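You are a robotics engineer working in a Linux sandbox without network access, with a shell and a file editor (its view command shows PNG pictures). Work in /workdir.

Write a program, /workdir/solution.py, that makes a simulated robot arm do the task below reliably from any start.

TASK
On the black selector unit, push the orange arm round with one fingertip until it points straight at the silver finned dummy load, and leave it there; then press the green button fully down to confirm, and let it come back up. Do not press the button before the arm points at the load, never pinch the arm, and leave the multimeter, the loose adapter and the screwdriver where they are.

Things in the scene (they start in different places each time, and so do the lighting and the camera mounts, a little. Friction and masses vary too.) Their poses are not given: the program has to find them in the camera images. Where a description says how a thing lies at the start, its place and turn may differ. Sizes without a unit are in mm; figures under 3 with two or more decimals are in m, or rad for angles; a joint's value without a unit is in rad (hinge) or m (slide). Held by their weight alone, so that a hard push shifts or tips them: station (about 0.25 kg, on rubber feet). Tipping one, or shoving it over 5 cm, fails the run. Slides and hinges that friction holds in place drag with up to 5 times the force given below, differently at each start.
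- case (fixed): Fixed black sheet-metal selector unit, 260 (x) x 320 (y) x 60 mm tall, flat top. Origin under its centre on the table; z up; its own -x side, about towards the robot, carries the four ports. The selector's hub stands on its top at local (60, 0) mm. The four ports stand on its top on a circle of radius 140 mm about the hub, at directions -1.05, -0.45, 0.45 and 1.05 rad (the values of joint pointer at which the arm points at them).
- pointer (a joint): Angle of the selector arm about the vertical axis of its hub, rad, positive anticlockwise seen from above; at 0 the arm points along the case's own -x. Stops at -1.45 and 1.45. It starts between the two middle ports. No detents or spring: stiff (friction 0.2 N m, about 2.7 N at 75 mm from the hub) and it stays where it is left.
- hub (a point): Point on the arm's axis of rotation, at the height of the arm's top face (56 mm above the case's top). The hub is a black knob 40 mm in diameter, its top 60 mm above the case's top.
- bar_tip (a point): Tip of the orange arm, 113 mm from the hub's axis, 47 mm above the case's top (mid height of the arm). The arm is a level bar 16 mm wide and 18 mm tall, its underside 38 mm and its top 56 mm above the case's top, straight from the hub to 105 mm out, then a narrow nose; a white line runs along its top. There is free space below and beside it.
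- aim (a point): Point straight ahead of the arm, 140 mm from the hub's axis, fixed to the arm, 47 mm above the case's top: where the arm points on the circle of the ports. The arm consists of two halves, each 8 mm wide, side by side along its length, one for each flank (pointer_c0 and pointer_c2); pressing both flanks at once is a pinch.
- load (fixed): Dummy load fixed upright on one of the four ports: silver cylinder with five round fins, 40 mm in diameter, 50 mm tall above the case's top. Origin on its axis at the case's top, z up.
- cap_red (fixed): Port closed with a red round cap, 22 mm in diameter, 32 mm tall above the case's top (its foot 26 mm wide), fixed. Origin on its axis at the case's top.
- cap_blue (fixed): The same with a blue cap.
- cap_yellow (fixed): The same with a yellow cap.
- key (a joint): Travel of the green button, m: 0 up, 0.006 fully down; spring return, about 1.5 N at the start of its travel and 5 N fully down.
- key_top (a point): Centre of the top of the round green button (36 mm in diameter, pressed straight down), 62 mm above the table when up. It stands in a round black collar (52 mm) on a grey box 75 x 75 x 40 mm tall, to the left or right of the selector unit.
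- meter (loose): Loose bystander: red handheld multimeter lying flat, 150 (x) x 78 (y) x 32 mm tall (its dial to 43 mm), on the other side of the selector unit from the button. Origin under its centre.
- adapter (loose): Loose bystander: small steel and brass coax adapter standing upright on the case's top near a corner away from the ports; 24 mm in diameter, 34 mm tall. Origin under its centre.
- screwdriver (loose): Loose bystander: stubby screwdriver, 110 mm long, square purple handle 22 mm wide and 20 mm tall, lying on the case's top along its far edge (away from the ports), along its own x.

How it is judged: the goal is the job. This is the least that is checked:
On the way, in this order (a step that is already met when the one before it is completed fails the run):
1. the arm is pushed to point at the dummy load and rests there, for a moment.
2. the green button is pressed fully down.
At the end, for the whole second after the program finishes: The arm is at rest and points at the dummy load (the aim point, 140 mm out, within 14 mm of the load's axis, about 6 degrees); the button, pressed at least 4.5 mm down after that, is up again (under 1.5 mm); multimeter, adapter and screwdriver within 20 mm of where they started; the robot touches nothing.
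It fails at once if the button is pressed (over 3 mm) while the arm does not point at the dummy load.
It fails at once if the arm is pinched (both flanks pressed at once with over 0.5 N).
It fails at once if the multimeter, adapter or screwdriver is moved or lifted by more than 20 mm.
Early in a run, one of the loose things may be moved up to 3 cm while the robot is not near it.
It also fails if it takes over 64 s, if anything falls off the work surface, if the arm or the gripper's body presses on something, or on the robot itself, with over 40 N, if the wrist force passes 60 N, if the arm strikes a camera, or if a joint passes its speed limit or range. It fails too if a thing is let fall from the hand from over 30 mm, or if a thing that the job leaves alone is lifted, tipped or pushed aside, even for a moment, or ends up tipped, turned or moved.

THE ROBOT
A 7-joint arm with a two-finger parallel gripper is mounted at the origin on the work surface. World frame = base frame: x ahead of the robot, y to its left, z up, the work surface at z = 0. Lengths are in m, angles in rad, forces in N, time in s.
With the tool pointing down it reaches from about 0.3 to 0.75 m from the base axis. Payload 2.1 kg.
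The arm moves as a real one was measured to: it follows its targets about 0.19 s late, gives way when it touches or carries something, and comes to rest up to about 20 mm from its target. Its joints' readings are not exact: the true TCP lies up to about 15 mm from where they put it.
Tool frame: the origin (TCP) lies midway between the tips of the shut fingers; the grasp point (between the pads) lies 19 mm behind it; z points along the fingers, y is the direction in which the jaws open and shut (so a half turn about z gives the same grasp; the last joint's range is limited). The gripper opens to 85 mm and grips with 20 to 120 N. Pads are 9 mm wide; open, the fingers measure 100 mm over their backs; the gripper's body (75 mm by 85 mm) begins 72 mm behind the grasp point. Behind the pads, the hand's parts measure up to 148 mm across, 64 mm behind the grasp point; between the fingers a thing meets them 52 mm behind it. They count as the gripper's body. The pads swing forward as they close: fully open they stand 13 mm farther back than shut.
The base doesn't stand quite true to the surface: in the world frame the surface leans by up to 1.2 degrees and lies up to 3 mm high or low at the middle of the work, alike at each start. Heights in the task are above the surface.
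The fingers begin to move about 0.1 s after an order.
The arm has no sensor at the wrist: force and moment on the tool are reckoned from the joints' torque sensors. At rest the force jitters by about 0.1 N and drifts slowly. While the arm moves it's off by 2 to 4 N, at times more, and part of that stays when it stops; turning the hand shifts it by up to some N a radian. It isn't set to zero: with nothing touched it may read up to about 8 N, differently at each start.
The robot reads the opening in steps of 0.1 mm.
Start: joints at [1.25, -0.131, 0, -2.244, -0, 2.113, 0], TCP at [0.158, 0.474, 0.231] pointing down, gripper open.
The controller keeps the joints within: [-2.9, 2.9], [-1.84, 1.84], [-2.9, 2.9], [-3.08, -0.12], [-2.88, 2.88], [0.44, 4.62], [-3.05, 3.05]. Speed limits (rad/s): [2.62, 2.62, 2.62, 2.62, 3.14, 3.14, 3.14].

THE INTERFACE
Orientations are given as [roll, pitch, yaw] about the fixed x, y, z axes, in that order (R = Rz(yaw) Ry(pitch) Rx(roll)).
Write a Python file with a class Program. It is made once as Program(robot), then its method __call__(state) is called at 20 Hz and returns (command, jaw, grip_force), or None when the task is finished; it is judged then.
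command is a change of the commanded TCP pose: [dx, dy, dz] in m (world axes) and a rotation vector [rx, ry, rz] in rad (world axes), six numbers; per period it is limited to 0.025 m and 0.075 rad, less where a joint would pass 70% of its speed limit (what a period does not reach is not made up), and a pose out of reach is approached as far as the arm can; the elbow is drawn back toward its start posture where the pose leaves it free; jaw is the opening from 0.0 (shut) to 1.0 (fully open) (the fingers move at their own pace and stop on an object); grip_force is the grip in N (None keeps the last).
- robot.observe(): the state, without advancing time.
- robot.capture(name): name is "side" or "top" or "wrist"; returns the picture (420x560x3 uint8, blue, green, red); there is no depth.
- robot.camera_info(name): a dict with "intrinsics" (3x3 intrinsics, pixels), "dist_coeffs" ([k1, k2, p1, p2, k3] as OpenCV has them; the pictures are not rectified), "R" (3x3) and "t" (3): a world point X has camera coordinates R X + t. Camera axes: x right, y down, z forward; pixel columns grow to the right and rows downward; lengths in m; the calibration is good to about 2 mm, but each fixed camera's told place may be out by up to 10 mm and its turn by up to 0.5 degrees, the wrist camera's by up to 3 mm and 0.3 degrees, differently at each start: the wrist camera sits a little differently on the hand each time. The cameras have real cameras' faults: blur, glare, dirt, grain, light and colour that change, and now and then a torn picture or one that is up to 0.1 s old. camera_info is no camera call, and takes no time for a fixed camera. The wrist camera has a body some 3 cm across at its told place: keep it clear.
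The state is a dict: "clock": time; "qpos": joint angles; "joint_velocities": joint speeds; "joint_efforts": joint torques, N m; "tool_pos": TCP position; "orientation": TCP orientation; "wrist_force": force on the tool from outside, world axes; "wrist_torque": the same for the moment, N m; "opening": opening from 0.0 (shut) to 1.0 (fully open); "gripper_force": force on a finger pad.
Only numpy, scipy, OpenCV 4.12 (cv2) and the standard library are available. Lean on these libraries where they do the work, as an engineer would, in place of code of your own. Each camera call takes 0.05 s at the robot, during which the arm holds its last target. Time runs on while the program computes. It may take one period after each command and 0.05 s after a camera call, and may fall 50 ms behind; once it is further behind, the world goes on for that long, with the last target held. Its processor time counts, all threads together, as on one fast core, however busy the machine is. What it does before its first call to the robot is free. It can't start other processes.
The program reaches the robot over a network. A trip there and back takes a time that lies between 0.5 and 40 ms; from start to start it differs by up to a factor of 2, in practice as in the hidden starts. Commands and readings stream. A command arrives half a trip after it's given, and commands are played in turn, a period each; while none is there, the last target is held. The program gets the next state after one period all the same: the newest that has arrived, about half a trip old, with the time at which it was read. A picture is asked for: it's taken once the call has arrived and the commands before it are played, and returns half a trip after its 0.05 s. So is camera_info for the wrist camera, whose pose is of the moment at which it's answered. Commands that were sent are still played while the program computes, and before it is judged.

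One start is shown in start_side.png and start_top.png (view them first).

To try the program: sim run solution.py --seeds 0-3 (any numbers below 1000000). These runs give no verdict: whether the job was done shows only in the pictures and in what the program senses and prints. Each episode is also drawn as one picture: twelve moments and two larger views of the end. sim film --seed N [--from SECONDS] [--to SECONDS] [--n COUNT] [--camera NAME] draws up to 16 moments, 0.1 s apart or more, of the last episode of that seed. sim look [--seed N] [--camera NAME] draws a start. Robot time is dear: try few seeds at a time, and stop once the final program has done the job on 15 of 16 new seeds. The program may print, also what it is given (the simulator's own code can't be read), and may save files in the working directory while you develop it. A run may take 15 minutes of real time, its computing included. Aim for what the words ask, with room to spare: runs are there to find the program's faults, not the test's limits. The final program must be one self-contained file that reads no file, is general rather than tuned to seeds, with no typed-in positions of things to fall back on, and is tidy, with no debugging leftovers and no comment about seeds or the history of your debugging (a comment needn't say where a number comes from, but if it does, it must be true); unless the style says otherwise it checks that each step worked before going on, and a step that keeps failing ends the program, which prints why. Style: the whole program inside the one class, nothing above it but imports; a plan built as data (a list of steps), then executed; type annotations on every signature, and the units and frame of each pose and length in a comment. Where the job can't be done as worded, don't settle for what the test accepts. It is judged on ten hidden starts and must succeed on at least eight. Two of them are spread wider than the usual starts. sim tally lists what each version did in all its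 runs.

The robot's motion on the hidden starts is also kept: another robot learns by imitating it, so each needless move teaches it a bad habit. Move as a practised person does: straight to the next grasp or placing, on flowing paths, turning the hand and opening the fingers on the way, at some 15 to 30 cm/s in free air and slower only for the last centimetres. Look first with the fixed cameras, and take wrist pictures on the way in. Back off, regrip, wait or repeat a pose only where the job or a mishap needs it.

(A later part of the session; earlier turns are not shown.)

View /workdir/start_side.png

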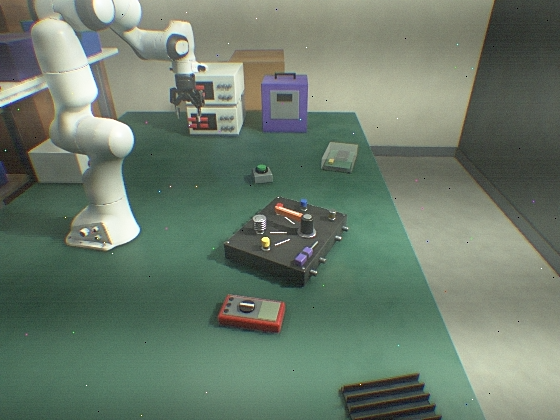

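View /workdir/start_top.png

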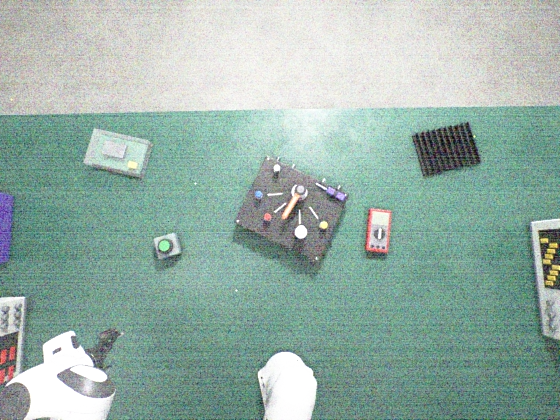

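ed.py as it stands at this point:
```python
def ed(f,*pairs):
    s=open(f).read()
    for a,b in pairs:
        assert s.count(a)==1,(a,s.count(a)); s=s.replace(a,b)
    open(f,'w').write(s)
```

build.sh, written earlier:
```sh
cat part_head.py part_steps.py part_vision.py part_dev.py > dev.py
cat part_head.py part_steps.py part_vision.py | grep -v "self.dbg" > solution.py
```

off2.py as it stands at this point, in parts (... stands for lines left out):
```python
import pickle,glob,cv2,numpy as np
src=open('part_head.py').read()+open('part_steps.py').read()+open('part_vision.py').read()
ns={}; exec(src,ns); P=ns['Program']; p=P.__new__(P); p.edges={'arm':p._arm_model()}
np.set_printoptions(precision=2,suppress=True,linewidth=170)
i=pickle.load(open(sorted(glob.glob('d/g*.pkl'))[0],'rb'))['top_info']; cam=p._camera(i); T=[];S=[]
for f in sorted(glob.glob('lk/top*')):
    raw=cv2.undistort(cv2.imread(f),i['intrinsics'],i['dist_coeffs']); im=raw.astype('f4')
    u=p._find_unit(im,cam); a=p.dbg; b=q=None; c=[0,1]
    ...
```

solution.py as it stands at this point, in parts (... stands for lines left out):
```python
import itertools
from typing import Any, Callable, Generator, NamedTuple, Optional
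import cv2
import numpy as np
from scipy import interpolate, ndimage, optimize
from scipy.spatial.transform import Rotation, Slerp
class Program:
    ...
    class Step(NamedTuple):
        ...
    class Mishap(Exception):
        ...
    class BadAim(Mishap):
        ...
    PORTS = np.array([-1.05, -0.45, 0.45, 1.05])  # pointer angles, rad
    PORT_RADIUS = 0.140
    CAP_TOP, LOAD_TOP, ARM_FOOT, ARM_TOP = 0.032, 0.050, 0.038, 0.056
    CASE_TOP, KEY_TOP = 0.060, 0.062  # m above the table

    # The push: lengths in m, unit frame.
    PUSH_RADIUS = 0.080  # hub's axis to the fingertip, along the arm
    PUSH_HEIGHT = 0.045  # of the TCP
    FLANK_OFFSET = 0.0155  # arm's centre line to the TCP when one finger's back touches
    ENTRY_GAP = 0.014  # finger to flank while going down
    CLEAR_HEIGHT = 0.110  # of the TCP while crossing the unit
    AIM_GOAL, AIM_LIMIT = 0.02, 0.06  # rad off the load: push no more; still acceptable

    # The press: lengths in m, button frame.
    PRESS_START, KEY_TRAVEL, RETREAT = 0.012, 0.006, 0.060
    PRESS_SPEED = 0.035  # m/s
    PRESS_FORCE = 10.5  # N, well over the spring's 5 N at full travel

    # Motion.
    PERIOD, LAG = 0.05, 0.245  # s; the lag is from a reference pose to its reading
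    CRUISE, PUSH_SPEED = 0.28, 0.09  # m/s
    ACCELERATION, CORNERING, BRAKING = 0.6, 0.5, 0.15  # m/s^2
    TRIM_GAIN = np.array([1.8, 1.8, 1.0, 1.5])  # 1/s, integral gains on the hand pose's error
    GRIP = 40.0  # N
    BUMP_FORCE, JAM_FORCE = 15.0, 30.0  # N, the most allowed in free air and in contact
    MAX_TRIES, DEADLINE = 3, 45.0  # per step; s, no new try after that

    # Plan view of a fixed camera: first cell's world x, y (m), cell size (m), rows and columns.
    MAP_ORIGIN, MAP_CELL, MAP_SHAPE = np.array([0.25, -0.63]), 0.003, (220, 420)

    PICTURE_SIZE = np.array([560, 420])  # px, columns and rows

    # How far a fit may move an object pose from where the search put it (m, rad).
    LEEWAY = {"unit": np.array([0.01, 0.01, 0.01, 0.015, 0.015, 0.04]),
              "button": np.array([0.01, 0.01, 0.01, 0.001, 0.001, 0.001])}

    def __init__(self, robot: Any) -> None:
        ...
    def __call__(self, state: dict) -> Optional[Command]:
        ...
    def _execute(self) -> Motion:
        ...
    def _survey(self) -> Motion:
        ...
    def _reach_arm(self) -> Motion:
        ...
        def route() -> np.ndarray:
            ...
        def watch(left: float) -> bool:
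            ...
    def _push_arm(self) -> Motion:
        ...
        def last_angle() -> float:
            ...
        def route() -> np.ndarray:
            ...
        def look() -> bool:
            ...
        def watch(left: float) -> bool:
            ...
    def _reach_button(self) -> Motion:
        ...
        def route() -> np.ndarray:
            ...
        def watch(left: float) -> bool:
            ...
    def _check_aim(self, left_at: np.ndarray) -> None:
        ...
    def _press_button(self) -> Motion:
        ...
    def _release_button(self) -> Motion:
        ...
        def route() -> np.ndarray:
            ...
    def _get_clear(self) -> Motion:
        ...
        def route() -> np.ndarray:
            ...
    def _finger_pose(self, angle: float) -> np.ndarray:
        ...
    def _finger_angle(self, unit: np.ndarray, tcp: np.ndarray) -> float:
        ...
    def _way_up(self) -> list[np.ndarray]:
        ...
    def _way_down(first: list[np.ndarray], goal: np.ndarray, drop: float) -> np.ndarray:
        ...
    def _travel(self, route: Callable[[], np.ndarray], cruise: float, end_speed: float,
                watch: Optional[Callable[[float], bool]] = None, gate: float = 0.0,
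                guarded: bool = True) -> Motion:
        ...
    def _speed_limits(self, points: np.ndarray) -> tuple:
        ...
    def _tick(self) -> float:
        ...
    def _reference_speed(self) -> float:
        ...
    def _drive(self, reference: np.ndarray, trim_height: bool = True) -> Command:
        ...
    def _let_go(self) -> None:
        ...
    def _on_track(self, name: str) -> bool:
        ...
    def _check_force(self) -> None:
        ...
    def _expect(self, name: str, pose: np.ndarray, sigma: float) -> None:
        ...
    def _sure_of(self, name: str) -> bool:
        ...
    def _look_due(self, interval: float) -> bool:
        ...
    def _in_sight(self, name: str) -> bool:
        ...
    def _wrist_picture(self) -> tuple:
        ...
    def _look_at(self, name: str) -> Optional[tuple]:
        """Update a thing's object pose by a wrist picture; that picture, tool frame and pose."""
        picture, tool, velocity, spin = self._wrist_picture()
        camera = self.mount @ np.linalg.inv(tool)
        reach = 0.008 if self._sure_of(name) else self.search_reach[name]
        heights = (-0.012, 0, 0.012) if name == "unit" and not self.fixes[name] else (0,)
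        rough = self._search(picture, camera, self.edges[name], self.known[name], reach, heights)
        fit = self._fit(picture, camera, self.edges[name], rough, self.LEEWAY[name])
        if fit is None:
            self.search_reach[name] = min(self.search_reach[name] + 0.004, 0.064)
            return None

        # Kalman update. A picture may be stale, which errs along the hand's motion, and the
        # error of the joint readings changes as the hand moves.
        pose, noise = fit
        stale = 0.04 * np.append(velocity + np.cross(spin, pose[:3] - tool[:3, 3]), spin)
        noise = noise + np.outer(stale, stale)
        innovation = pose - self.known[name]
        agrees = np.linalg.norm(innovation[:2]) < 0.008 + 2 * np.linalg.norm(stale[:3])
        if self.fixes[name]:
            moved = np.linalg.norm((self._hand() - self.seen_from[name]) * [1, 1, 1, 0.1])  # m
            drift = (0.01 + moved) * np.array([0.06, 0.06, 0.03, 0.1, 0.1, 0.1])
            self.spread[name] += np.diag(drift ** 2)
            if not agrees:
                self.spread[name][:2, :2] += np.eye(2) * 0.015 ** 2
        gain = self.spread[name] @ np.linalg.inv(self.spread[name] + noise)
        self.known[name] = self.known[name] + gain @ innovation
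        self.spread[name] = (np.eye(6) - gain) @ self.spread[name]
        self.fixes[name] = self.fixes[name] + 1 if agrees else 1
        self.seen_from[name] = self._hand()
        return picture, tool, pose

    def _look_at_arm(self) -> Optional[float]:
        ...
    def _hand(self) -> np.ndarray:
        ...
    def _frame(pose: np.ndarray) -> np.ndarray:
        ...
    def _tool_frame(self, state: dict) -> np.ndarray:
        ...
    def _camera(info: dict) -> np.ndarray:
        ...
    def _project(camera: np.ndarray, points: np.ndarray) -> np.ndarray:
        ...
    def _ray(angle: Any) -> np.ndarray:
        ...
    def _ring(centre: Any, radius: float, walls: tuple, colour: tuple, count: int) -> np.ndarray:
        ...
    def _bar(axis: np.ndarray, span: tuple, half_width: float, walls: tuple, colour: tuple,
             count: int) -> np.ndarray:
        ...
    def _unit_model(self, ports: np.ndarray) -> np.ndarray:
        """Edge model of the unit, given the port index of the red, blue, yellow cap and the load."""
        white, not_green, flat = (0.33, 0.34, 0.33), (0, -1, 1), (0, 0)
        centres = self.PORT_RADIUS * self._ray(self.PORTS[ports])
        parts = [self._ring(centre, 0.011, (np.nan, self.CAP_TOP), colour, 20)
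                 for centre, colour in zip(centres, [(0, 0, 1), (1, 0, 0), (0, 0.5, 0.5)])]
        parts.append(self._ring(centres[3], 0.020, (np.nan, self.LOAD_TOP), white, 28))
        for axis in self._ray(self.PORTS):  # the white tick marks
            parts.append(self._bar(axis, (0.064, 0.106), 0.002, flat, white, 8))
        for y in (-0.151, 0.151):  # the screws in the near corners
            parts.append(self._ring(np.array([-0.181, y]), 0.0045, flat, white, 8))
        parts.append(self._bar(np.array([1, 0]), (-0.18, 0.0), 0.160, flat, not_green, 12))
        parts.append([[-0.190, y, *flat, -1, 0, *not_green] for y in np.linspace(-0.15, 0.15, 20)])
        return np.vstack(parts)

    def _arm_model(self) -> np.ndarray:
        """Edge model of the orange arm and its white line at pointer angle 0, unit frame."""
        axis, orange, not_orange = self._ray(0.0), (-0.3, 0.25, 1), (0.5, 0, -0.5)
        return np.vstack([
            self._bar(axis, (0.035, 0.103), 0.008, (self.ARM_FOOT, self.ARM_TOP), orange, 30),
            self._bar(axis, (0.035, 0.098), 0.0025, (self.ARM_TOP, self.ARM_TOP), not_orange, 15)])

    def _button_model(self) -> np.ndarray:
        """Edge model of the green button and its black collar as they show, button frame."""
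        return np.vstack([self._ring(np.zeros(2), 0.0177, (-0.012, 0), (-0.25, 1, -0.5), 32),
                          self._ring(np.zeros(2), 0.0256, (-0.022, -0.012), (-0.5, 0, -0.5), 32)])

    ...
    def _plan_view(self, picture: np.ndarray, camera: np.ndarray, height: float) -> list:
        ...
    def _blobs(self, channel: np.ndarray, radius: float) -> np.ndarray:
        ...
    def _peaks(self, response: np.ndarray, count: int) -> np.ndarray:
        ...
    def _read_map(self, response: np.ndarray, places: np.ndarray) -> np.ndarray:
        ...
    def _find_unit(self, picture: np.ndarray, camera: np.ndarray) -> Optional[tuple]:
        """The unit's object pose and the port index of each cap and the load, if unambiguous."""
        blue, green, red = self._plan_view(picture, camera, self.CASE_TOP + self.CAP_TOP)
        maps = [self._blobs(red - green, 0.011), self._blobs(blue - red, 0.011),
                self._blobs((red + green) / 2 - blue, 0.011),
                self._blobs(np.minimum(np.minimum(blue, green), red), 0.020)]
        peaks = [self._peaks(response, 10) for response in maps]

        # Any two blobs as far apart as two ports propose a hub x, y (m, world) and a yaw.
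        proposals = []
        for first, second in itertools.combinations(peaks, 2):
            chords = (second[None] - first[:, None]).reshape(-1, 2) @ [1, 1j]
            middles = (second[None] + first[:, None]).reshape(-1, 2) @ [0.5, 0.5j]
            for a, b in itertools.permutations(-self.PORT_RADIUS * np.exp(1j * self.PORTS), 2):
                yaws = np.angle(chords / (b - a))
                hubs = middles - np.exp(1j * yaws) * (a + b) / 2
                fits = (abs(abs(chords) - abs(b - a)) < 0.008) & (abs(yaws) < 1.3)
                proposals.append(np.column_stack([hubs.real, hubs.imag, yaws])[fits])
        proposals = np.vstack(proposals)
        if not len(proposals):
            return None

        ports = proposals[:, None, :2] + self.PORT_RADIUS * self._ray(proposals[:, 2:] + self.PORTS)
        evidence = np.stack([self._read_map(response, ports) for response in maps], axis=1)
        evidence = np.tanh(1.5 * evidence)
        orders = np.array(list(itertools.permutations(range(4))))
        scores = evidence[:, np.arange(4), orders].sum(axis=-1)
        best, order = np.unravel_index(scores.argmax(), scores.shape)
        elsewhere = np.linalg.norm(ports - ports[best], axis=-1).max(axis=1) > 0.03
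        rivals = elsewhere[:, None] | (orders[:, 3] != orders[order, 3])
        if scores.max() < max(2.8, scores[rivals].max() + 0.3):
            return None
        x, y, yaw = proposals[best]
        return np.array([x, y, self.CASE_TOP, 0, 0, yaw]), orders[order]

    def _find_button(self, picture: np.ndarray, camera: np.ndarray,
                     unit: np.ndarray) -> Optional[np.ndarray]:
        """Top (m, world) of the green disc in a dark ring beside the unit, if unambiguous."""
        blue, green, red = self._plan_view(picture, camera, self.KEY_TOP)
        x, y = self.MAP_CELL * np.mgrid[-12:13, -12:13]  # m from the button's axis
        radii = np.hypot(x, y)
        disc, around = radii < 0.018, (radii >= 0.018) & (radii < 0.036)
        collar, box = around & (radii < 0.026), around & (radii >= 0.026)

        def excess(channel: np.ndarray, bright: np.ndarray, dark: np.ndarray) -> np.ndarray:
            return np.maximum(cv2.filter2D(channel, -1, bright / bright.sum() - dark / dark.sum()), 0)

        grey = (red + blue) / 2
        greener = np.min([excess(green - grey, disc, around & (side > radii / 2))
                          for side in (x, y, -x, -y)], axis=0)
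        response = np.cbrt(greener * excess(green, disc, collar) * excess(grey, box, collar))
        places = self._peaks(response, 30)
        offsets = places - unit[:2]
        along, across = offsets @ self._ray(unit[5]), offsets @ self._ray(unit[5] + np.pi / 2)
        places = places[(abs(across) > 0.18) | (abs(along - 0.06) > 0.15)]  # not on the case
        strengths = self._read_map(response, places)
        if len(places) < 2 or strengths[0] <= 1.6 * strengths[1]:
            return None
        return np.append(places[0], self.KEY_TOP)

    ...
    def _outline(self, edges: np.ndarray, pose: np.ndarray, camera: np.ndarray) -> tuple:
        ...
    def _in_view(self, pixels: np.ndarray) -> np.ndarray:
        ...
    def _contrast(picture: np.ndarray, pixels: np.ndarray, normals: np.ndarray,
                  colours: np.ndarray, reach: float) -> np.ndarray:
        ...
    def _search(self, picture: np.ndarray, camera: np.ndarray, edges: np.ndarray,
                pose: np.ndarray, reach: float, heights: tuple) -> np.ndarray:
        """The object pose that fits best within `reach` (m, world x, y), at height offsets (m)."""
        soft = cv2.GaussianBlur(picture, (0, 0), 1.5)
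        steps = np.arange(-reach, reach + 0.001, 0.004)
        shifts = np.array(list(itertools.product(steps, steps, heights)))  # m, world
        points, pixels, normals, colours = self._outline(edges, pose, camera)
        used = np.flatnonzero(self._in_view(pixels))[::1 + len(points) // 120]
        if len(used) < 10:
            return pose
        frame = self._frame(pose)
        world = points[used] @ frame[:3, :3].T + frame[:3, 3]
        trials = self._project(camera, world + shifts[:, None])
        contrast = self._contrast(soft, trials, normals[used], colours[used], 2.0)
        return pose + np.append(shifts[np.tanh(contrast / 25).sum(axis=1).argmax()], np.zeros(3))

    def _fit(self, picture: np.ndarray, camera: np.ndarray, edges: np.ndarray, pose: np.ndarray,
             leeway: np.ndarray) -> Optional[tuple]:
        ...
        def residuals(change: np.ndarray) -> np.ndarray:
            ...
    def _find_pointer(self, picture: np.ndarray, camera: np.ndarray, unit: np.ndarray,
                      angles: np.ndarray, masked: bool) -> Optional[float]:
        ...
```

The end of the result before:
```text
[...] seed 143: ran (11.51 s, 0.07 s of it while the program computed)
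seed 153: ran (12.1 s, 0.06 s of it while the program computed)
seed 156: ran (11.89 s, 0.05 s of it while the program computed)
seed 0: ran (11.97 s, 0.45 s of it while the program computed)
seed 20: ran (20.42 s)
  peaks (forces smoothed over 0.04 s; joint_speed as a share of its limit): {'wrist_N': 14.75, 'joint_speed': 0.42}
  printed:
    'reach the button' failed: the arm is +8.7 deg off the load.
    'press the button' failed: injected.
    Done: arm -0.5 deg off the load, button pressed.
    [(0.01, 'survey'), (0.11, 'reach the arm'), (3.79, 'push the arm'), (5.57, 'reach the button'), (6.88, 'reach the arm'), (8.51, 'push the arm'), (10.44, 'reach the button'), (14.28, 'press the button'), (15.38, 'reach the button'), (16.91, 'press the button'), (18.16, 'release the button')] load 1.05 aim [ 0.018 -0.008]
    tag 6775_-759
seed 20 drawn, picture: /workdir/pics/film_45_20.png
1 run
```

```bash
cd /workdir; awk 'length>100{print FILENAME": "FNR": "length}' solution.py; grep -n "dbg\|lambda" solution.py; wc -l solution.py; sed -n 112,460p solution.py
```

```text
solution.py: 191: 101
solution.py: 241: 104
solution.py: 331: 101
solution.py: 373: 101
solution.py: 421: 101
solution.py: 450: 102
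solution.py: 586: 101
solution.py: 686: 102
798 solution.py
        self.load_angle = 0.0  # rad, pointer angle of the load's port
        self.side = 1.0  # +1 to push anticlockwise, -1 clockwise
        self.back_off = np.zeros(4)  # hand pose offset that takes the finger off the flank
        self.aim_errors: list[float] = []  # rad, arm less load as seen since the push ended
        self.aimed = False
        self.runner = self._execute()

    def __call__(self, state: dict) -> Optional[Command]:
        self.state = state
        return next(self.runner, None)

    def _execute(self) -> Motion:
        """Run the plan, going back after a mishap and stopping if one keeps recurring."""
        names = [step.name for step in self.plan]
        failures = dict.fromkeys(names, 0)
        index = 0
        while index < len(self.plan):
            step = self.plan[index]
            try:
                yield from step.action()
                index += 1
            except self.Mishap as mishap:
                print(f"'{step.name}' failed: {mishap}.")
                failures[step.name] += 1
                yield from self._get_clear()
                if failures[step.name] >= self.MAX_TRIES or self.state["clock"] > self.DEADLINE:
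                    print(f"Giving up at '{step.name}': {mishap}.")
                    return
                push_again = isinstance(mishap, self.BadAim)
                index = names.index("reach the arm" if push_again else step.after_mishap)
        print(f"Done: arm {np.degrees(self.aim_errors[-1]):+.1f} deg off the load, button pressed.")

    # ------------------------------------------------------------------ steps

    def _survey(self) -> Motion:
        """Find the unit, the load's port, the arm and the button with the fixed cameras."""
        for name in ("top", "top", "top", "side", "top", "side"):
            info = self.robot.camera_info(name)
            picture = cv2.undistort(self.robot.capture(name), info["intrinsics"],
                                    info["dist_coeffs"]).astype(np.float32)
            camera = self._camera(info)
            if "unit" not in self.known:
                if (found := self._find_unit(picture, camera)) is None:
                    continue
                unit, ports = found
                self._expect("unit", unit, 0.012 if name == "top" else 0.018)
                self.edges["unit"] = self._unit_model(ports)
                self.load_angle = self.PORTS[ports[3]]
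                angles = np.arange(self.PORTS[1], self.PORTS[2], 0.01)
                pointer = self._find_pointer(picture, camera, unit, angles, masked=False)
                self.known["pointer"] = angles.mean() if pointer is None else pointer
                self.eased["pointer"] = self.known["pointer"]
            if (button := self._find_button(picture, camera, self.known["unit"])) is not None:
                self.button_offset = button - self.known["unit"][:3]
                self.state = self.robot.observe()
                yield self._drive(self.reference)
                return
        raise self.Mishap(f"the {'button' if 'unit' in self.known else 'unit'} is not to be seen")

    def _reach_arm(self) -> Motion:
        """Come down beside the arm, on the flank away from the load, shutting the fingers."""
        start = self.reference
        self.side = np.copysign(1.0, self.load_angle - self.known["pointer"])
        self.aimed = arm_seen = False

        def route() -> np.ndarray:
            gap = self.side * self.ENTRY_GAP / self.PUSH_RADIUS  # rad
            return self._way_down([start], self._finger_pose(self.eased["pointer"] - gap), 0.085)

        def watch(left: float) -> bool:
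            nonlocal arm_seen
            if left < 0.15 and (left > 0.04 or not self._sure_of("unit") or not arm_seen):
                if self._look_due(0.2):
                    arm_seen |= self._look_at_arm() is not None
            return arm_seen and self._sure_of("unit") and self._on_track("unit")

        yield from self._travel(route, self.CRUISE, 0.03, watch, gate=0.036)

    def _push_arm(self) -> Motion:
        """Sweep the finger round the hub, turning the hand with the arm, until it is at the load."""
        first_pointer = self.known["pointer"]
        first_angle = self._finger_angle(self.eased["unit"], self.reference[:3])
        leads = []  # rad, how far the arm was seen ahead of where the finger should hold it
        self.aim_errors = []
        self.touching_until = np.inf

        def last_angle() -> float:
            return self.load_angle - (np.median(leads[-3:]) if leads else 0.0)

        def route() -> np.ndarray:
            angles = np.linspace(first_angle, last_angle() - self.side * self.AIM_GOAL, 16)
            return np.array([self._finger_pose(angle) for angle in angles])

        def look() -> bool:
            lead = self._look_at_arm()
            pushed = self.side * (self.known["pointer"] - first_pointer) > 0.03
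            if lead is not None and pushed and abs(lead) < 0.1:
                leads.append(lead)
            return lead is not None

        def watch(left: float) -> bool:
            if left < 0.02 and self._look_due(0.25):
                look()
            return True

        yield from self._travel(route, self.PUSH_SPEED, 0.01, watch)

        # The robot gives way under the arm's friction: creep on until the finger is there.
        began = self.state["clock"]
        while True:
            elapsed = self.state["clock"] - began
            angle = self._finger_angle(self.known["unit"], self.state["tool_pos"])
            if self.side * (last_angle() - angle) < self.AIM_GOAL and self._look_due(0.15):
                if not look():
                    break
                aim_error = self.known["pointer"] - self.load_angle
                if self.side * aim_error > -1.5 * self.AIM_GOAL:
                    self.aim_errors.append(aim_error)
                    break
            if elapsed > 4.0:
                raise self.Mishap("the arm does not go with the finger to the load")
            self._check_force()
            beyond = min(0.07 * elapsed - self.AIM_GOAL, self.AIM_GOAL)  # rad
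            yield self._drive(self._finger_pose(last_angle() + self.side * beyond))
        self._let_go()
        self.back_off[:2] = -0.010 * self.side * self._ray(self.reference[3] + np.pi / 2)

    def _reach_button(self) -> Motion:
        """Leave the arm, see on the way up that it points at the load, and go to the button."""
        self._expect("button", np.append(self.known["unit"][:3] + self.button_offset, [0, 0, 0]), 0.015)
        way_up = self._way_up()

        def route() -> np.ndarray:
            above = np.append(self.eased["button"][:3] + [0, 0, self.PRESS_START], way_up[0][3])
            return self._way_down(way_up, above, way_up[-1][2] - above[2])

        def watch(left: float) -> bool:
            if not self.aimed:
                self._check_aim(way_up[0][:3])
            elif left < 0.16 and (left > 0.04 or not self._sure_of("button")):
                if self._look_due(0.2) and (left < 0.08 or self._in_sight("button")):
                    self._look_at("button")
            return self.aimed and self._sure_of("button") and self._on_track("button")

        yield from self._travel(route, self.CRUISE, self.PRESS_SPEED, watch, gate=0.012)

    def _check_aim(self, left_at: np.ndarray) -> None:
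        """Judge the aim by pictures taken once the TCP has risen from `left_at` (m, world)."""
        moved = self.state["tool_pos"] - left_at
        if moved[2] < self.ARM_TOP - self.PUSH_HEIGHT or not self._look_due(0.1):
            return
        if self._look_at_arm() is not None:
            self.aim_errors.append(self.known["pointer"] - self.load_angle)
        elif np.linalg.norm(moved[:2]) < 0.06:
            return
        good = np.abs(self.aim_errors) < self.AIM_LIMIT
        if len(good) and good[-1]:
            self.aimed = True
        elif not len(good):
            raise self.BadAim("the arm is not to be seen after the push")
        elif (~good).sum() > 1 or np.linalg.norm(moved[:2]) >= 0.06:
            raise self.BadAim(f"the arm is {np.degrees(self.aim_errors[-1]):+.1f} deg off the load")

    def _press_button(self) -> Motion:
        """Press straight down until the button stands still under well over its spring's force."""
        self.touching_until = np.inf
        depth = self.reference[2]  # m, world z of the reference
        heights = []  # m, world z of the TCP at each reading with the full force
        while len(heights) < 3 or heights[-3] - heights[-1] > 0.0005:
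            if depth < self.known["button"][2] - 0.045:
                raise self.Mishap("the fingers found no firm stop on the button")
            depth -= self.PRESS_SPEED * self.PERIOD
            pose = np.array([*self.eased["button"][:2], depth, self.reference[3]])
            yield self._drive(pose, trim_height=False)
            self._check_force()
            firm = (self.state["wrist_force"] - self.tare)[2] > self.PRESS_FORCE
            heights = heights + [self.state["tool_pos"][2]] if firm else []
        offset = self.state["tool_pos"] - self.known["button"][:3]
        if np.linalg.norm(offset[:2]) > 0.012 or abs(offset[2] + self.KEY_TRAVEL) > 0.015:
            raise self.Mishap("the fingers stopped on something other than the button")
        self._let_go()

    def _release_button(self) -> Motion:
        """Lift straight off the button, so that it comes back up."""
        start = self.reference
        end = np.array([*start[:2], self.known["button"][2] + self.RETREAT, start[3]])

        def route() -> np.ndarray:
            return np.linspace(start, end, 3)

        yield from self._travel(route, self.CRUISE, 0.02)
        if self.state["tool_pos"][2] < self.known["button"][2] + self.RETREAT / 3:
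            raise self.Mishap("the fingers did not come clear of the button")

    def _get_clear(self) -> Motion:
        """After a mishap, stop pressing and rise above everything on the unit."""
        if "unit" not in self.known:
            return
        self._let_go()
        way_up = self._way_up()

        def route() -> np.ndarray:
            return np.array(way_up)

        if way_up[-1][2] > way_up[0][2] + 0.01:
            yield from self._travel(route, self.CRUISE, 0.02, guarded=False)

    # ------------------------------------------------------------------ paths and tracking

    def _finger_pose(self, angle: float) -> np.ndarray:
        """Hand pose at which the back of one finger holds the arm at a pointer angle (rad)."""
        unit = self.eased["unit"]
        place = (self.PUSH_RADIUS * self._ray(angle)
                 - self.side * self.FLANK_OFFSET * self._ray(angle + np.pi / 2))  # m, unit frame
        return np.append((self._frame(unit) @ [*place, self.PUSH_HEIGHT, 1])[:3], unit[5] + angle)

    def _finger_angle(self, unit: np.ndarray, tcp: np.ndarray) -> float:
        """Pointer angle (rad) at which a TCP position (m, world) would hold the arm."""
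        x, y = np.linalg.solve(self._frame(unit), [*tcp, 1])[:2]
        return np.arctan2(-y, -x) + self.side * np.arcsin(min(self.FLANK_OFFSET / np.hypot(x, y), 1))

    def _way_up(self) -> list[np.ndarray]:
        """Hand poses that lead off the flank, if the finger is at it, and up to crossing height."""
        start = self.reference
        rise = np.array([0, 0, max(self.known["unit"][2] + self.CLEAR_HEIGHT - start[2], 0), 0])
        way = [start] + [start + self.back_off + share * rise for share in (0.15, 0.45, 1.0)]
        self.back_off = np.zeros(4)
        return way

    @staticmethod
    def _way_down(first: list[np.ndarray], goal: np.ndarray, drop: float) -> np.ndarray:
        """Hand poses on from `first`, across, and down from `drop` (m) above a goal hand pose."""
        corner = goal + [0, 0, drop, 0]
        back = first[-1] - corner
        share = min(0.5, 0.14 / max(np.linalg.norm(back[:2]), 1e-6))
        lead_in = corner + back * [share, share, share, share / 3]
        return np.array([*first, lead_in, corner, goal + [0, 0, 0.015, 0], goal])

    def _travel(self, route: Callable[[], np.ndarray], cruise: float, end_speed: float,
                watch: Optional[Callable[[float], bool]] = None, gate: float = 0.0,
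                guarded: bool = True) -> Motion:
        """Follow the spline of the route's hand poses, which may shift as pictures come in.

        Speeds are in m/s. `watch` is given the way left (m) each period; the hand enters the
        last `gate` m only once it answers True.
        """
        grid = np.linspace(0, 1, 100)
        progress, left, waited = 0.0, np.inf, 0.0
        speed = self._reference_speed()
        while left > 0:
            ready = watch is None or watch(left)
            if guarded:
                self._check_force()
            poses = route()
            knots = np.r_[0, 0, np.linspace(0, 1, len(poses) - 1), 1, 1]
            path = interpolate.BSpline(knots, poses, 2)
            along, limits = self._speed_limits(path(grid)[:, :3])
            ahead = along - np.interp(progress, grid, along)
            left, tick = ahead[-1], self._tick()
            bends = np.sqrt(limits ** 2 + self.ACCELERATION * np.abs(ahead))[ahead >= 0].min()
            speed = min(speed + self.ACCELERATION * tick, cruise, bends,
                        np.sqrt(end_speed ** 2 + 2 * self.BRAKING * max(left - speed * tick / 2, 0)))
            if ready and left < gate + 0.01:
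                gate = 0.0
            elif not ready:
                room = max(left - gate, 0)
                speed = min(speed, np.sqrt(2 * self.ACCELERATION * room), room / tick)
                waited += tick * (room < 0.002)
                if waited > 2.5:
                    raise self.Mishap("no sure view of the place to come down on")
            left = max(left - speed * tick, 0)
            progress = np.interp(along[-1] - left, along, grid)
            yield self._drive(path(progress))

    def _speed_limits(self, points: np.ndarray) -> tuple:
        """Distance (m) along a path of points (m, world) and the speed (m/s) its bends allow."""
        along = np.r_[0, np.cumsum(np.linalg.norm(np.diff(points, axis=0), axis=1) + 1e-9)]
        bend = np.gradient(np.gradient(points, along, axis=0), along, axis=0)
        curvature = np.clip(np.linalg.norm(bend, axis=1), 1, 100)  # 1/m
        return along, np.sqrt(self.CORNERING / curvature)

    def _tick(self) -> float:
        """Time (s) to cover with the next command: more than a period after a picture."""
        if not self.trail:
            return self.PERIOD
        return np.clip(self.state["clock"] - self.trail[-1][0], self.PERIOD, 0.11)

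    def _reference_speed(self) -> float:
        """Speed (m/s) of the reference over the last period."""
        if len(self.trail) < 2:
            return 0.0
        change = self.trail[-1] - self.trail[-2]
        return np.linalg.norm(change[1:4]) / max(change[0], self.PERIOD)

    def _drive(self, reference: np.ndarray, trim_height: bool = True) -> Command:
        """The command for a reference hand pose, trimmed so that the readings come to match."""
        clock, tick = self.state["clock"], self._tick()
        if tick > 1.5 * self.PERIOD:  # the last target was held meanwhile
            self.trail.append(np.append(clock - self.PERIOD, self.reference))
        if self.touching_until == np.inf:  # the force built up in a push turns with the hand
            built_up = self.trim - self.free_trim
            turn = reference[3] - self.reference[3]
            self.trim = self.trim + turn * np.array([-built_up[1], built_up[0], 0, 0])
        self.reference = reference
        self.trail = self.trail[-15:] + [np.append(clock, reference)]
        times, *tracks = np.transpose(self.trail)
        self.error = [np.interp(clock - self.LAG, times, track) for track in tracks] - self._hand()
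        let_out = self.strain * min(tick / 0.1, 1)
        self.strain = self.strain - let_out
        self.trim = self.trim - let_out + self.TRIM_GAIN * tick * self.error * [1, 1, trim_height, 1]
        self.trim = np.clip(self.trim, -0.06, 0.06)
        if clock > self.touching_until:
            self.free_trim = self.trim
        if clock > self.touching_until - 0.5:
            self.tare += (self.state["wrist_force"] - self.tare) * tick / 0.4
        for name, value in self.known.items():
            self.eased[name] = self.eased[name] + (value - self.eased[name]) * min(tick / 0.15, 1)

        change = reference + self.trim - self.sent
        change /= max(1, np.linalg.norm(change[:3]) / 0.024, abs(change[3]) / 0.072)
        self.sent = self.sent + change
        return np.array([*change[:3], 0, 0, change[3]]), 0.0, self.GRIP

    def _let_go(self) -> None:
        """Make the present pose the reference and let out the force built up in a contact."""
        self.reference = self._hand()
        self.trail = []
        self.trim = self.sent - self.reference
        self.strain = self.trim - self.free_trim
        self.touching_until = self.state["clock"] + 0.9

    def _on_track(self, name: str) -> bool:
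        """Whether the hand is within 6 mm, in world x and y, of where it should be over a thing."""
        pending = (self.known[name] - self.eased[name])[:2]
        return np.linalg.norm(self.error[:2] + pending) < 0.006

    def _check_force(self) -> None:
        force = np.linalg.norm(self.state["wrist_force"] - self.tare)
        if force > (self.BUMP_FORCE if self.state["clock"] > self.touching_until else self.JAM_FORCE):
            raise self.Mishap(f"unexpected force of {force:.0f} N on the hand")

    # ------------------------------------------------------------------ wrist camera

    def _expect(self, name: str, pose: np.ndarray, sigma: float) -> None:
        """Start on a thing from a rough object pose, good to about `sigma` (m)."""
        self.known[name] = self.eased[name] = pose
        self.spread[name] = np.diag(np.append([sigma, sigma, 0.008], self.LEEWAY[name][3:]) ** 2)
        self.fixes[name] = 0
        self.search_reach[name] = 3 * sigma
```

```bash
cd /workdir; python3 - <<'E'
from ed import ed
ed('part_head.py',
("    CLEAR_HEIGHT = 0.110","    ENTRY_DROP = 0.085  # height of the last descent beside the arm\n    BACK_OFF = 0.010  # away from the flank while lifting off\n    CLEAR_HEIGHT = 0.110"),
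("    PRESS_SPEED = 0.035","    PRESS_LIMIT = 0.045  # deepest reference below the top; the robot gives way for most of it\n    OFF_CENTRE, OFF_HEIGHT = 0.012, 0.015  # how far from the expected stop a press may end\n    PRESS_SPEED = 0.035"),
("    CRUISE, PUSH_SPEED = 0.28, 0.09  # m/s\n","    CRUISE, PUSH_SPEED, END_SPEED = 0.28, 0.09, 0.025  # m/s\n"),
("    PICTURE_SIZE =","    # Looking: lengths in m.\n    SURVEY_SIGMA = {\"top\": 0.012, \"side\": 0.018}  # error in world x, y of a fixed camera's find\n    LOOK_FROM, LOOK_UNTIL = 0.155, 0.04  # way left to go while wrist pictures are taken\n    PICTURE_SIZE ="),
)
ed('part_steps.py',
('0.012 if name == "top" else 0.018','self.SURVEY_SIGMA[name]'),
('''            return self._way_down([start], self._finger_pose(self.eased["pointer"] - gap), 0.085)
''','''            entry = self._finger_pose(self.eased["pointer"] - gap)
            return self._way_down([start], entry, self.ENTRY_DROP)
'''),
('''            if left < 0.15 and (left > 0.04 or not self._sure_of("unit") or not arm_seen):
                if self._look_due(0.2):
                    arm_seen |= self._look_at_arm() is not None
''','''            wanted = left > self.LOOK_UNTIL or not (arm_seen and self._sure_of("unit"))
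            if left < self.LOOK_FROM and wanted and self._look_due(0.2):
                arm_seen |= self._look_at_arm() is not None
'''),
("        yield from self._travel(route, self.CRUISE, 0.03, watch, gate=0.036)","        gate = self.ARM_TOP + 0.025 - self.PUSH_HEIGHT  # m, down from 25 mm above the arm\n        yield from self._travel(route, self.CRUISE, self.END_SPEED, watch, gate)"),
("Sweep the finger round the hub, turning the hand with the arm, until it is at the load.","Sweep the finger round the hub, the hand turning with the arm, up to the load."),
("if left < 0.02 and self._look_due(0.25):","if left < self.LOOK_UNTIL / 2 and self._look_due(0.25):"),
("self.PUSH_SPEED, 0.01, watch)","self.PUSH_SPEED, self.END_SPEED / 2.5, watch)"),
("-0.010 * self.side","-self.BACK_OFF * self.side"),
('''        self._expect("button", np.append(self.known["unit"][:3] + self.button_offset, [0, 0, 0]), 0.015)
''','''        surveyed = np.append(self.known["unit"][:3] + self.button_offset, [0, 0, 0])  # object pose
        self._expect("button", surveyed, 0.015)  # m; allows for the box having been shifted
'''),
('''            elif left < 0.16 and (left > 0.04 or not self._sure_of("button")):
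                if self._look_due(0.2) and (left < 0.08 or self._in_sight("button")):
''','''            elif left < self.LOOK_FROM and (left > self.LOOK_UNTIL or not self._sure_of("button")):
                if self._look_due(0.2) and (left < self.LOOK_FROM / 2 or self._in_sight("button")):
'''),
("watch, gate=0.012)","watch, gate=self.PRESS_START)"),
('''        moved = self.state["tool_pos"] - left_at
''','''        moved = self.state["tool_pos"] - left_at  # m, world
        last_chance = np.linalg.norm(moved[:2]) > 0.06  # m; the arm then leaves the view
'''),
("elif np.linalg.norm(moved[:2]) < 0.06:","elif not last_chance:"),("or np.linalg.norm(moved[:2]) >= 0.06:","or last_chance:"),
("heights[-1] > 0.0005:","heights[-1] > 0.0005:  # m, still sinking"),
("[2] - 0.045:","[2] - self.PRESS_LIMIT:"),
('''        offset = self.state["tool_pos"] - self.known["button"][:3]
        if np.linalg.norm(offset[:2]) > 0.012 or abs(offset[2] + self.KEY_TRAVEL) > 0.015:
''','''        stop = self.known["button"][:3] - [0, 0, self.KEY_TRAVEL]  # m, world
        miss = self.state["tool_pos"] - stop
        if np.linalg.norm(miss[:2]) > self.OFF_CENTRE or abs(miss[2]) > self.OFF_HEIGHT:
'''),
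("self.CRUISE, 0.02)","self.CRUISE, self.END_SPEED)"),("self.CRUISE, 0.02, guarded","self.CRUISE, self.END_SPEED, guarded"),
("way_up[0][2] + 0.01:","way_up[0][2] + 0.01:  # m, world z"),
('''[*tcp, 1])[:2]
        return np.arctan2(-y, -x) + self.side * np.arcsin(min(self.FLANK_OFFSET / np.hypot(x, y), 1))
''','''[*tcp, 1])[:2]  # m, unit frame
        flank = np.arcsin(min(self.FLANK_OFFSET / np.hypot(x, y), 1))
        return np.arctan2(-y, -x) + self.side * flank
'''),
("        corner = goal +","        rounding, upright = 0.14, 0.015  # m: bend ahead of the corner; plumb above the goal\n        corner = goal +"),
("min(0.5, 0.14 /","min(0.5, rounding /"),("[0, 0, 0.015, 0], goal","[0, 0, upright, 0], goal"),
('''            speed = min(speed + self.ACCELERATION * tick, cruise, bends,
                        np.sqrt(end_speed ** 2 + 2 * self.BRAKING * max(left - speed * tick / 2, 0)))
            if ready and left < gate + 0.01:
''','''            arrival = np.sqrt(end_speed ** 2 + 2 * self.BRAKING * max(left - speed * tick / 2, 0))
            speed = min(speed + self.ACCELERATION * tick, cruise, bends, arrival)
            if ready and left < gate + 0.01:  # m; once through, the gate stays open
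'''),
("room = max(left - gate, 0)","room = max(left - gate, 0)  # m up to the gate"),
('''        self.trim = self.trim - let_out + self.TRIM_GAIN * tick * self.error * [1, 1, trim_height, 1]
        self.trim = np.clip(self.trim, -0.06, 0.06)
''','''        gain = self.TRIM_GAIN * [1, 1, trim_height, 1]
        self.trim = np.clip(self.trim - let_out + gain * tick * self.error, -0.06, 0.06)  # m, rad
'''),
("self.touching_until - 0.5:","self.touching_until - 0.5:  # s; the tare settles before bumps count again"),
("abs(change[3]) / 0.072)","abs(change[3]) / 0.072)  # m, rad"),
('''        force = np.linalg.norm(self.state["wrist_force"] - self.tare)
        if force > (self.BUMP_FORCE if self.state["clock"] > self.touching_until else self.JAM_FORCE):
''','''        """Raise a mishap if the hand meets more force than the step accounts for."""
        force = np.linalg.norm(self.state["wrist_force"] - self.tare)
        in_free_air = self.state["clock"] > self.touching_until
        if force > (self.BUMP_FORCE if in_free_air else self.JAM_FORCE):
'''),
("good to about `sigma` (m).","good to `sigma` (m) in world x, y and 8 mm in z."),
("else self.search_reach[name]\n","else self.search_reach[name]  # m, world x, y\n"),
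("not self.fixes[name] else (0,)","not self.fixes[name] else (0,)  # m"),
("+ 0.004, 0.064)","+ 0.004, 0.064)  # m"),
("2 * np.linalg.norm(stale[:3])","2 * np.linalg.norm(stale[:3])  # m"),
("0.1, 0.1, 0.1])\n","0.1, 0.1, 0.1])  # m, rad\n"),("* 0.015 ** 2","* 0.015 ** 2  # m^2"),
("        stale = 0.04 * np.append(velocity + np.cross(spin, pose[:3] - tool[:3, 3]), spin)","        age = 0.04  # s\n        stale = age * np.append(velocity + np.cross(spin, pose[:3] - tool[:3, 3]), spin)"),
)
ed('part_vision.py',
("Edge model of the unit, given the port index of the red, blue, yellow cap and the load.","Edge model (m, unit frame), given the ports of the red, blue, yellow cap and load."),
("and its white line at pointer angle 0, unit frame.","and its white line at pointer angle 0 (m, unit frame)."),
("as they show, button frame.","as they show (m, button frame)."),
("        parts.append(self._bar(np.array([1, 0])","        # The two sides and the near edge of the case's top, against the green table.\n        parts.append(self._bar(np.array([1, 0])"),
('''            return np.maximum(cv2.filter2D(channel, -1, bright / bright.sum() - dark / dark.sum()), 0)
''','''            kernel = bright / bright.sum() - dark / dark.sum()
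            return np.maximum(cv2.filter2D(channel, -1, kernel), 0)
'''),
("(abs(yaws) < 1.3)","(abs(yaws) < 1.3)  # m, rad"),(".max(axis=1) > 0.03",".max(axis=1) > 0.03  # m"),
("> 0.15)]  # not on the case","> 0.15)]  # m; off the case"),
("reach + 0.001, 0.004)","reach + 0.001, 0.004)  # m"),
)
E
sh build.sh; awk 'length>100{print FNR": "$0}' solution.py; python3 - <<'E'
import ast
t=ast.parse(open('/workdir/solution.py').read()); print([type(n).__name__ for n in t.body])
print([f.name for f in ast.walk(t) if isinstance(f,ast.FunctionDef) and (f.returns is None or any(a.annotation is None and a.arg!='self' for a in f.args.args))])
E
sim run solution.py --seeds 1000-1015 | tee final.txt | grep -v drawn
```

```text
472:         """Start on a thing from a rough object pose, good to `sigma` (m) in world x, y and 8 mm in z."""
['Import', 'ImportFrom', 'Import', 'Import', 'ImportFrom', 'ImportFrom', 'ClassDef']
[]
seed 1000: ran (11.45 s, 0.07 s of it while the program computed)
  peaks (forces smoothed over 0.04 s; joint_speed as a share of its limit): {'wrist_N': 14.69, 'joint_speed': 0.38}
  printed:
    Done: arm -0.1 deg off the load, button pressed.
seed 1001: ran (12.21 s, 0.07 s of it while the program computed)
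  peaks (forces smoothed over 0.04 s; joint_speed as a share of its limit): {'wrist_N': 15.08, 'joint_speed': 0.35}
  printed:
    Done: arm +1.5 deg off the load, button pressed.
seed 1002: ran (11.43 s)
  peaks (forces smoothed over 0.04 s; joint_speed as a share of its limit): {'wrist_N': 13.56, 'joint_speed': 0.42}
  printed:
    Done: arm +0.0 deg off the load, button pressed.
seed 1003: ran (11.74 s)
  peaks (forces smoothed over 0.04 s; joint_speed as a share of its limit): {'wrist_N': 14.6, 'joint_speed': 0.38}
  printed:
    Done: arm -0.1 deg off the load, button pressed.
seed 1004: ran (11.99 s, 0.06 s of it while the program computed)
  peaks (forces smoothed over 0.04 s; joint_speed as a share of its limit): {'wrist_N': 13.37, 'joint_speed': 0.43}
  printed:
    Done: arm -0.1 deg off the load, button pressed.
seed 1005: ran (11.58 s)
  peaks (forces smoothed over 0.04 s; joint_speed as a share of its limit): {'wrist_N': 13.98, 'joint_speed': 0.44}
  printed:
    Done: arm -0.6 deg off the load, button pressed.
seed 1006: ran (11.69 s, 0.07 s of it while the program computed)
  peaks (forces smoothed over 0.04 s; joint_speed as a share of its limit): {'wrist_N': 13.04, 'joint_speed': 0.35}
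  printed:
    Done: arm -0.6 deg off the load, button pressed.
seed 1007: ran (11.95 s, 0.06 s of it while the program computed)
  peaks (forces smoothed over 0.04 s; joint_speed as a share of its limit): {'wrist_N': 13.65, 'joint_speed': 0.41}
  printed:
    Done: arm +0.2 deg off the load, button pressed.
seed 1008: ran (12.24 s)
  peaks (forces smoothed over 0.04 s; joint_speed as a share of its limit): {'wrist_N': 14.65, 'joint_speed': 0.32}
  printed:
    Done: arm -0.7 deg off the load, button pressed.
seed 1009: ran (11.18 s, 0.11 s of it while the program computed)
  peaks (forces smoothed over 0.04 s; joint_speed as a share of its limit): {'wrist_N': 14.13, 'joint_speed': 0.39}
  printed:
    Done: arm -0.2 deg off the load, button pressed.
seed 1010: ran (12.56 s, 0.07 s of it while the program computed)
  peaks (forces smoothed over 0.04 s; joint_speed as a share of its limit): {'wrist_N': 15.79, 'joint_speed': 0.45}
  printed:
    Done: arm -0.2 deg off the load, button pressed.
seed 1011: ran (11.85 s)
  peaks (forces smoothed over 0.04 s; joint_speed as a share of its limit): {'wrist_N': 14.29, 'joint_speed': 0.32}
  printed:
    Done: arm -0.8 deg off the load, button pressed.
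seed 1012: ran (11.64 s, 0.05 s of it while the program computed)
  peaks (forces smoothed over 0.04 s; joint_speed as a share of its limit): {'wrist_N': 13.59, 'joint_speed': 0.33}
  printed:
    Done: arm +2.2 deg off the load, button pressed.
seed 1013: ran (12.72 s)
  peaks (forces smoothed over 0.04 s; joint_speed as a share of its limit): {'wrist_N': 16.01, 'joint_speed': 0.41}
  printed:
    Done: arm -0.8 deg off the load, button pressed.
seed 1014: ran (11.22 s, 0.05 s of it while the program computed)
  peaks (forces smoothed over 0.04 s; joint_speed as a share of its limit): {'wrist_N': 15.67, 'joint_speed': 0.32}
  printed:
    Done: arm -1.0 deg off the load, button pressed.
seed 1015: ran (12.42 s, 0.05 s of it while the program computed)
  peaks (forces smoothed over 0.04 s; joint_speed as a share of its limit): {'wrist_N': 16.86, 'joint_speed': 0.43}
  printed:
    Done: arm -0.1 deg off the load, button pressed.
16 run
```

```bash
cd /workdir; python3 - <<'E'
import cv2,re,numpy as np
fs=re.findall(r'picture: (\S+)',open('final.txt').read()); print(len(fs))
T=[cv2.putText(cv2.resize(cv2.imread(f)[675+110:675+350,600+100:600+500],None,fx=1.25,fy=1.25,interpolation=cv2.INTER_CUBIC),f[-8:-4],(4,18),0,.6,(0,255,255),2) for f in fs]
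T+=[T[0]*0]*(-len(T)%4)
cv2.imwrite('w.png',np.vstack([np.hstack(T[k:k+4]) for k in range(0,len(T),4)]))
E
sim film --seed 1012 --from 4.2 --to 11.6 --n 16 --camera wrist; sim tally
```

View /workdir/w.png

```text
16
picture: /workdir/pics/part_1_1012.png
version 1, grab.py: 12 runs, on seeds 0-11; peak wrist force 0 N, highest fall 0 mm, largest shift of a thing to be left alone 0 mm
version 2, ex.py: 4 runs, on seeds 0-3; peak wrist force 3 N, highest fall 0 mm, largest shift of a thing to be left alone 0 mm
version 3, dev.py: 2 runs, on seeds 0-1; peak wrist force 14 N, highest fall 0 mm, largest shift of a thing to be left alone 0 mm
version 4, dev.py: 3 runs, on seeds 1-3; peak wrist force 15 N, highest fall 0 mm, largest shift of a thing to be left alone 0 mm
version 5, dev.py: 8 runs, on seeds 4-11; peak wrist force 17 N, highest fall 0 mm, largest shift of a thing to be left alone 0 mm
version 6, touch.py: 3 runs, on seeds 4-6; peak wrist force 11 N, highest fall 0 mm, largest shift of a thing to be left alone 0 mm
version 7, dev.py: 8 runs, on seeds 112,128,143-144,153,156,162,168; peak wrist force 16 N, highest fall 0 mm, largest shift of a thing to be left alone 0 mm
version 8, dev.py: 4 runs, on seeds 0,143,153,156; peak wrist force 16 N, highest fall 0 mm, largest shift of a thing to be left alone 0 mm
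version 9, fault.py: 1 runs, on seeds 20; peak wrist force 15 N, highest fall 0 mm, largest shift of a thing to be left alone 0 mm
version 10, solution.py as it stands: 16 runs, on seeds 1000-1015; peak wrist force 17 N, highest fall 0 mm, largest shift of a thing to be left alone 0 mm
```

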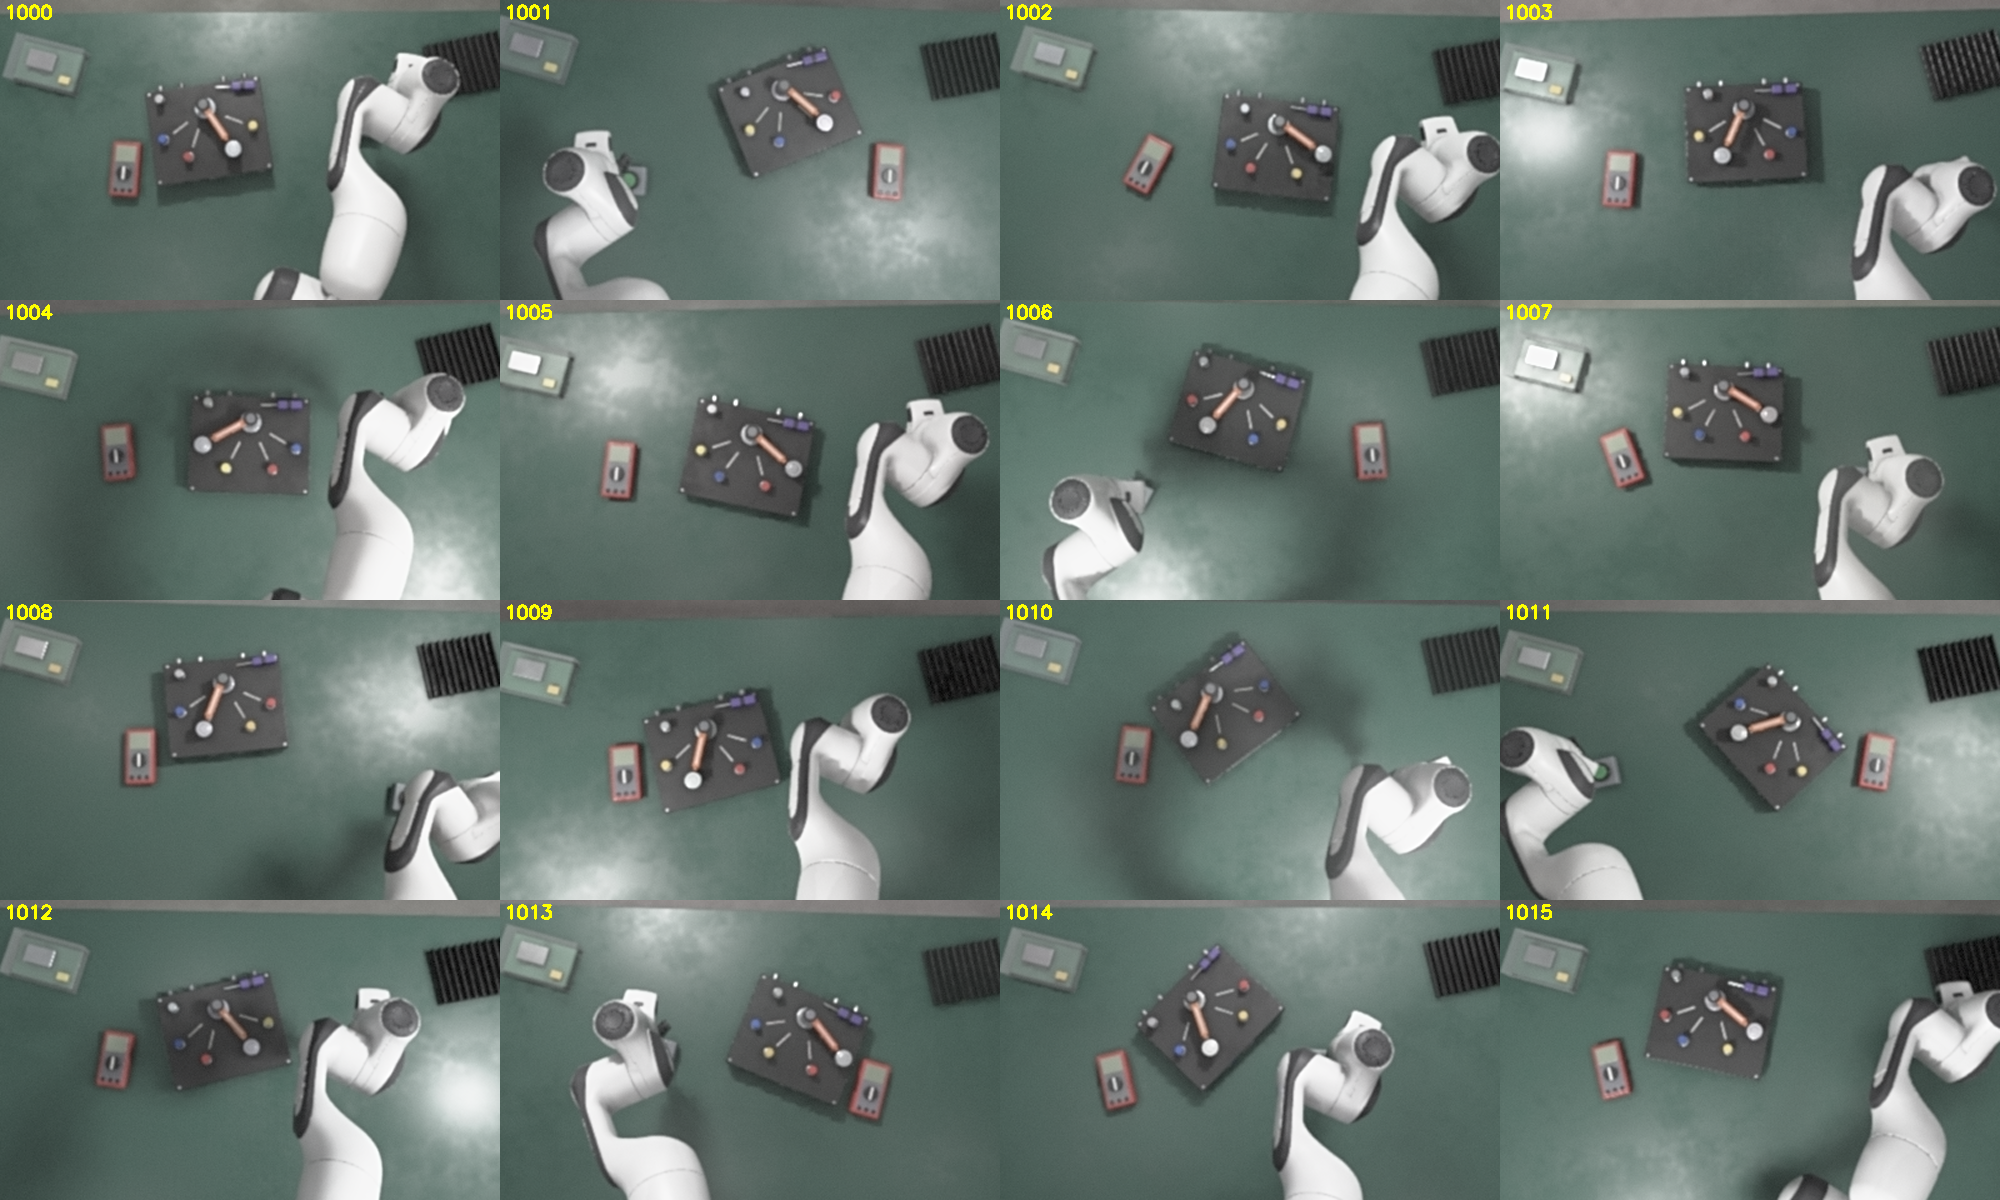

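View /workdir/pics/part_1_1012.png

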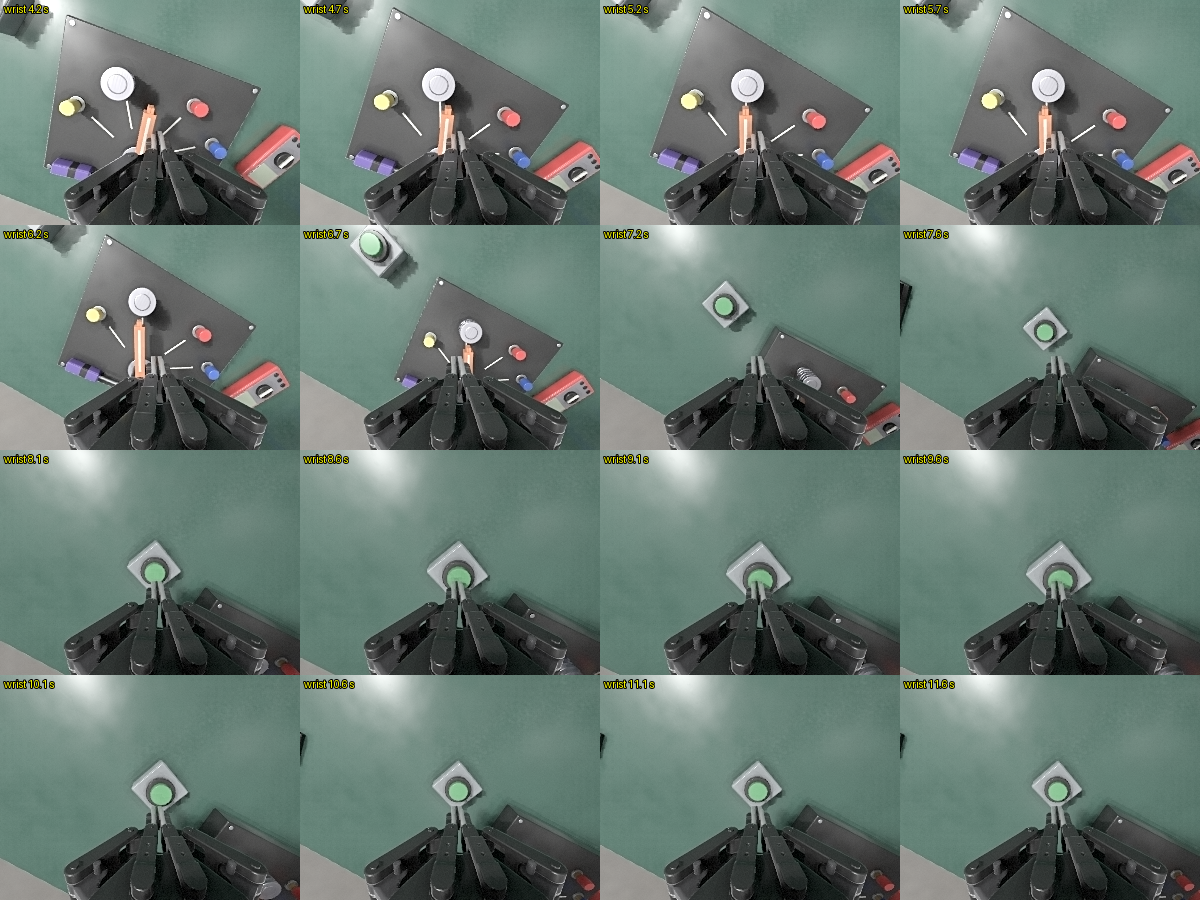

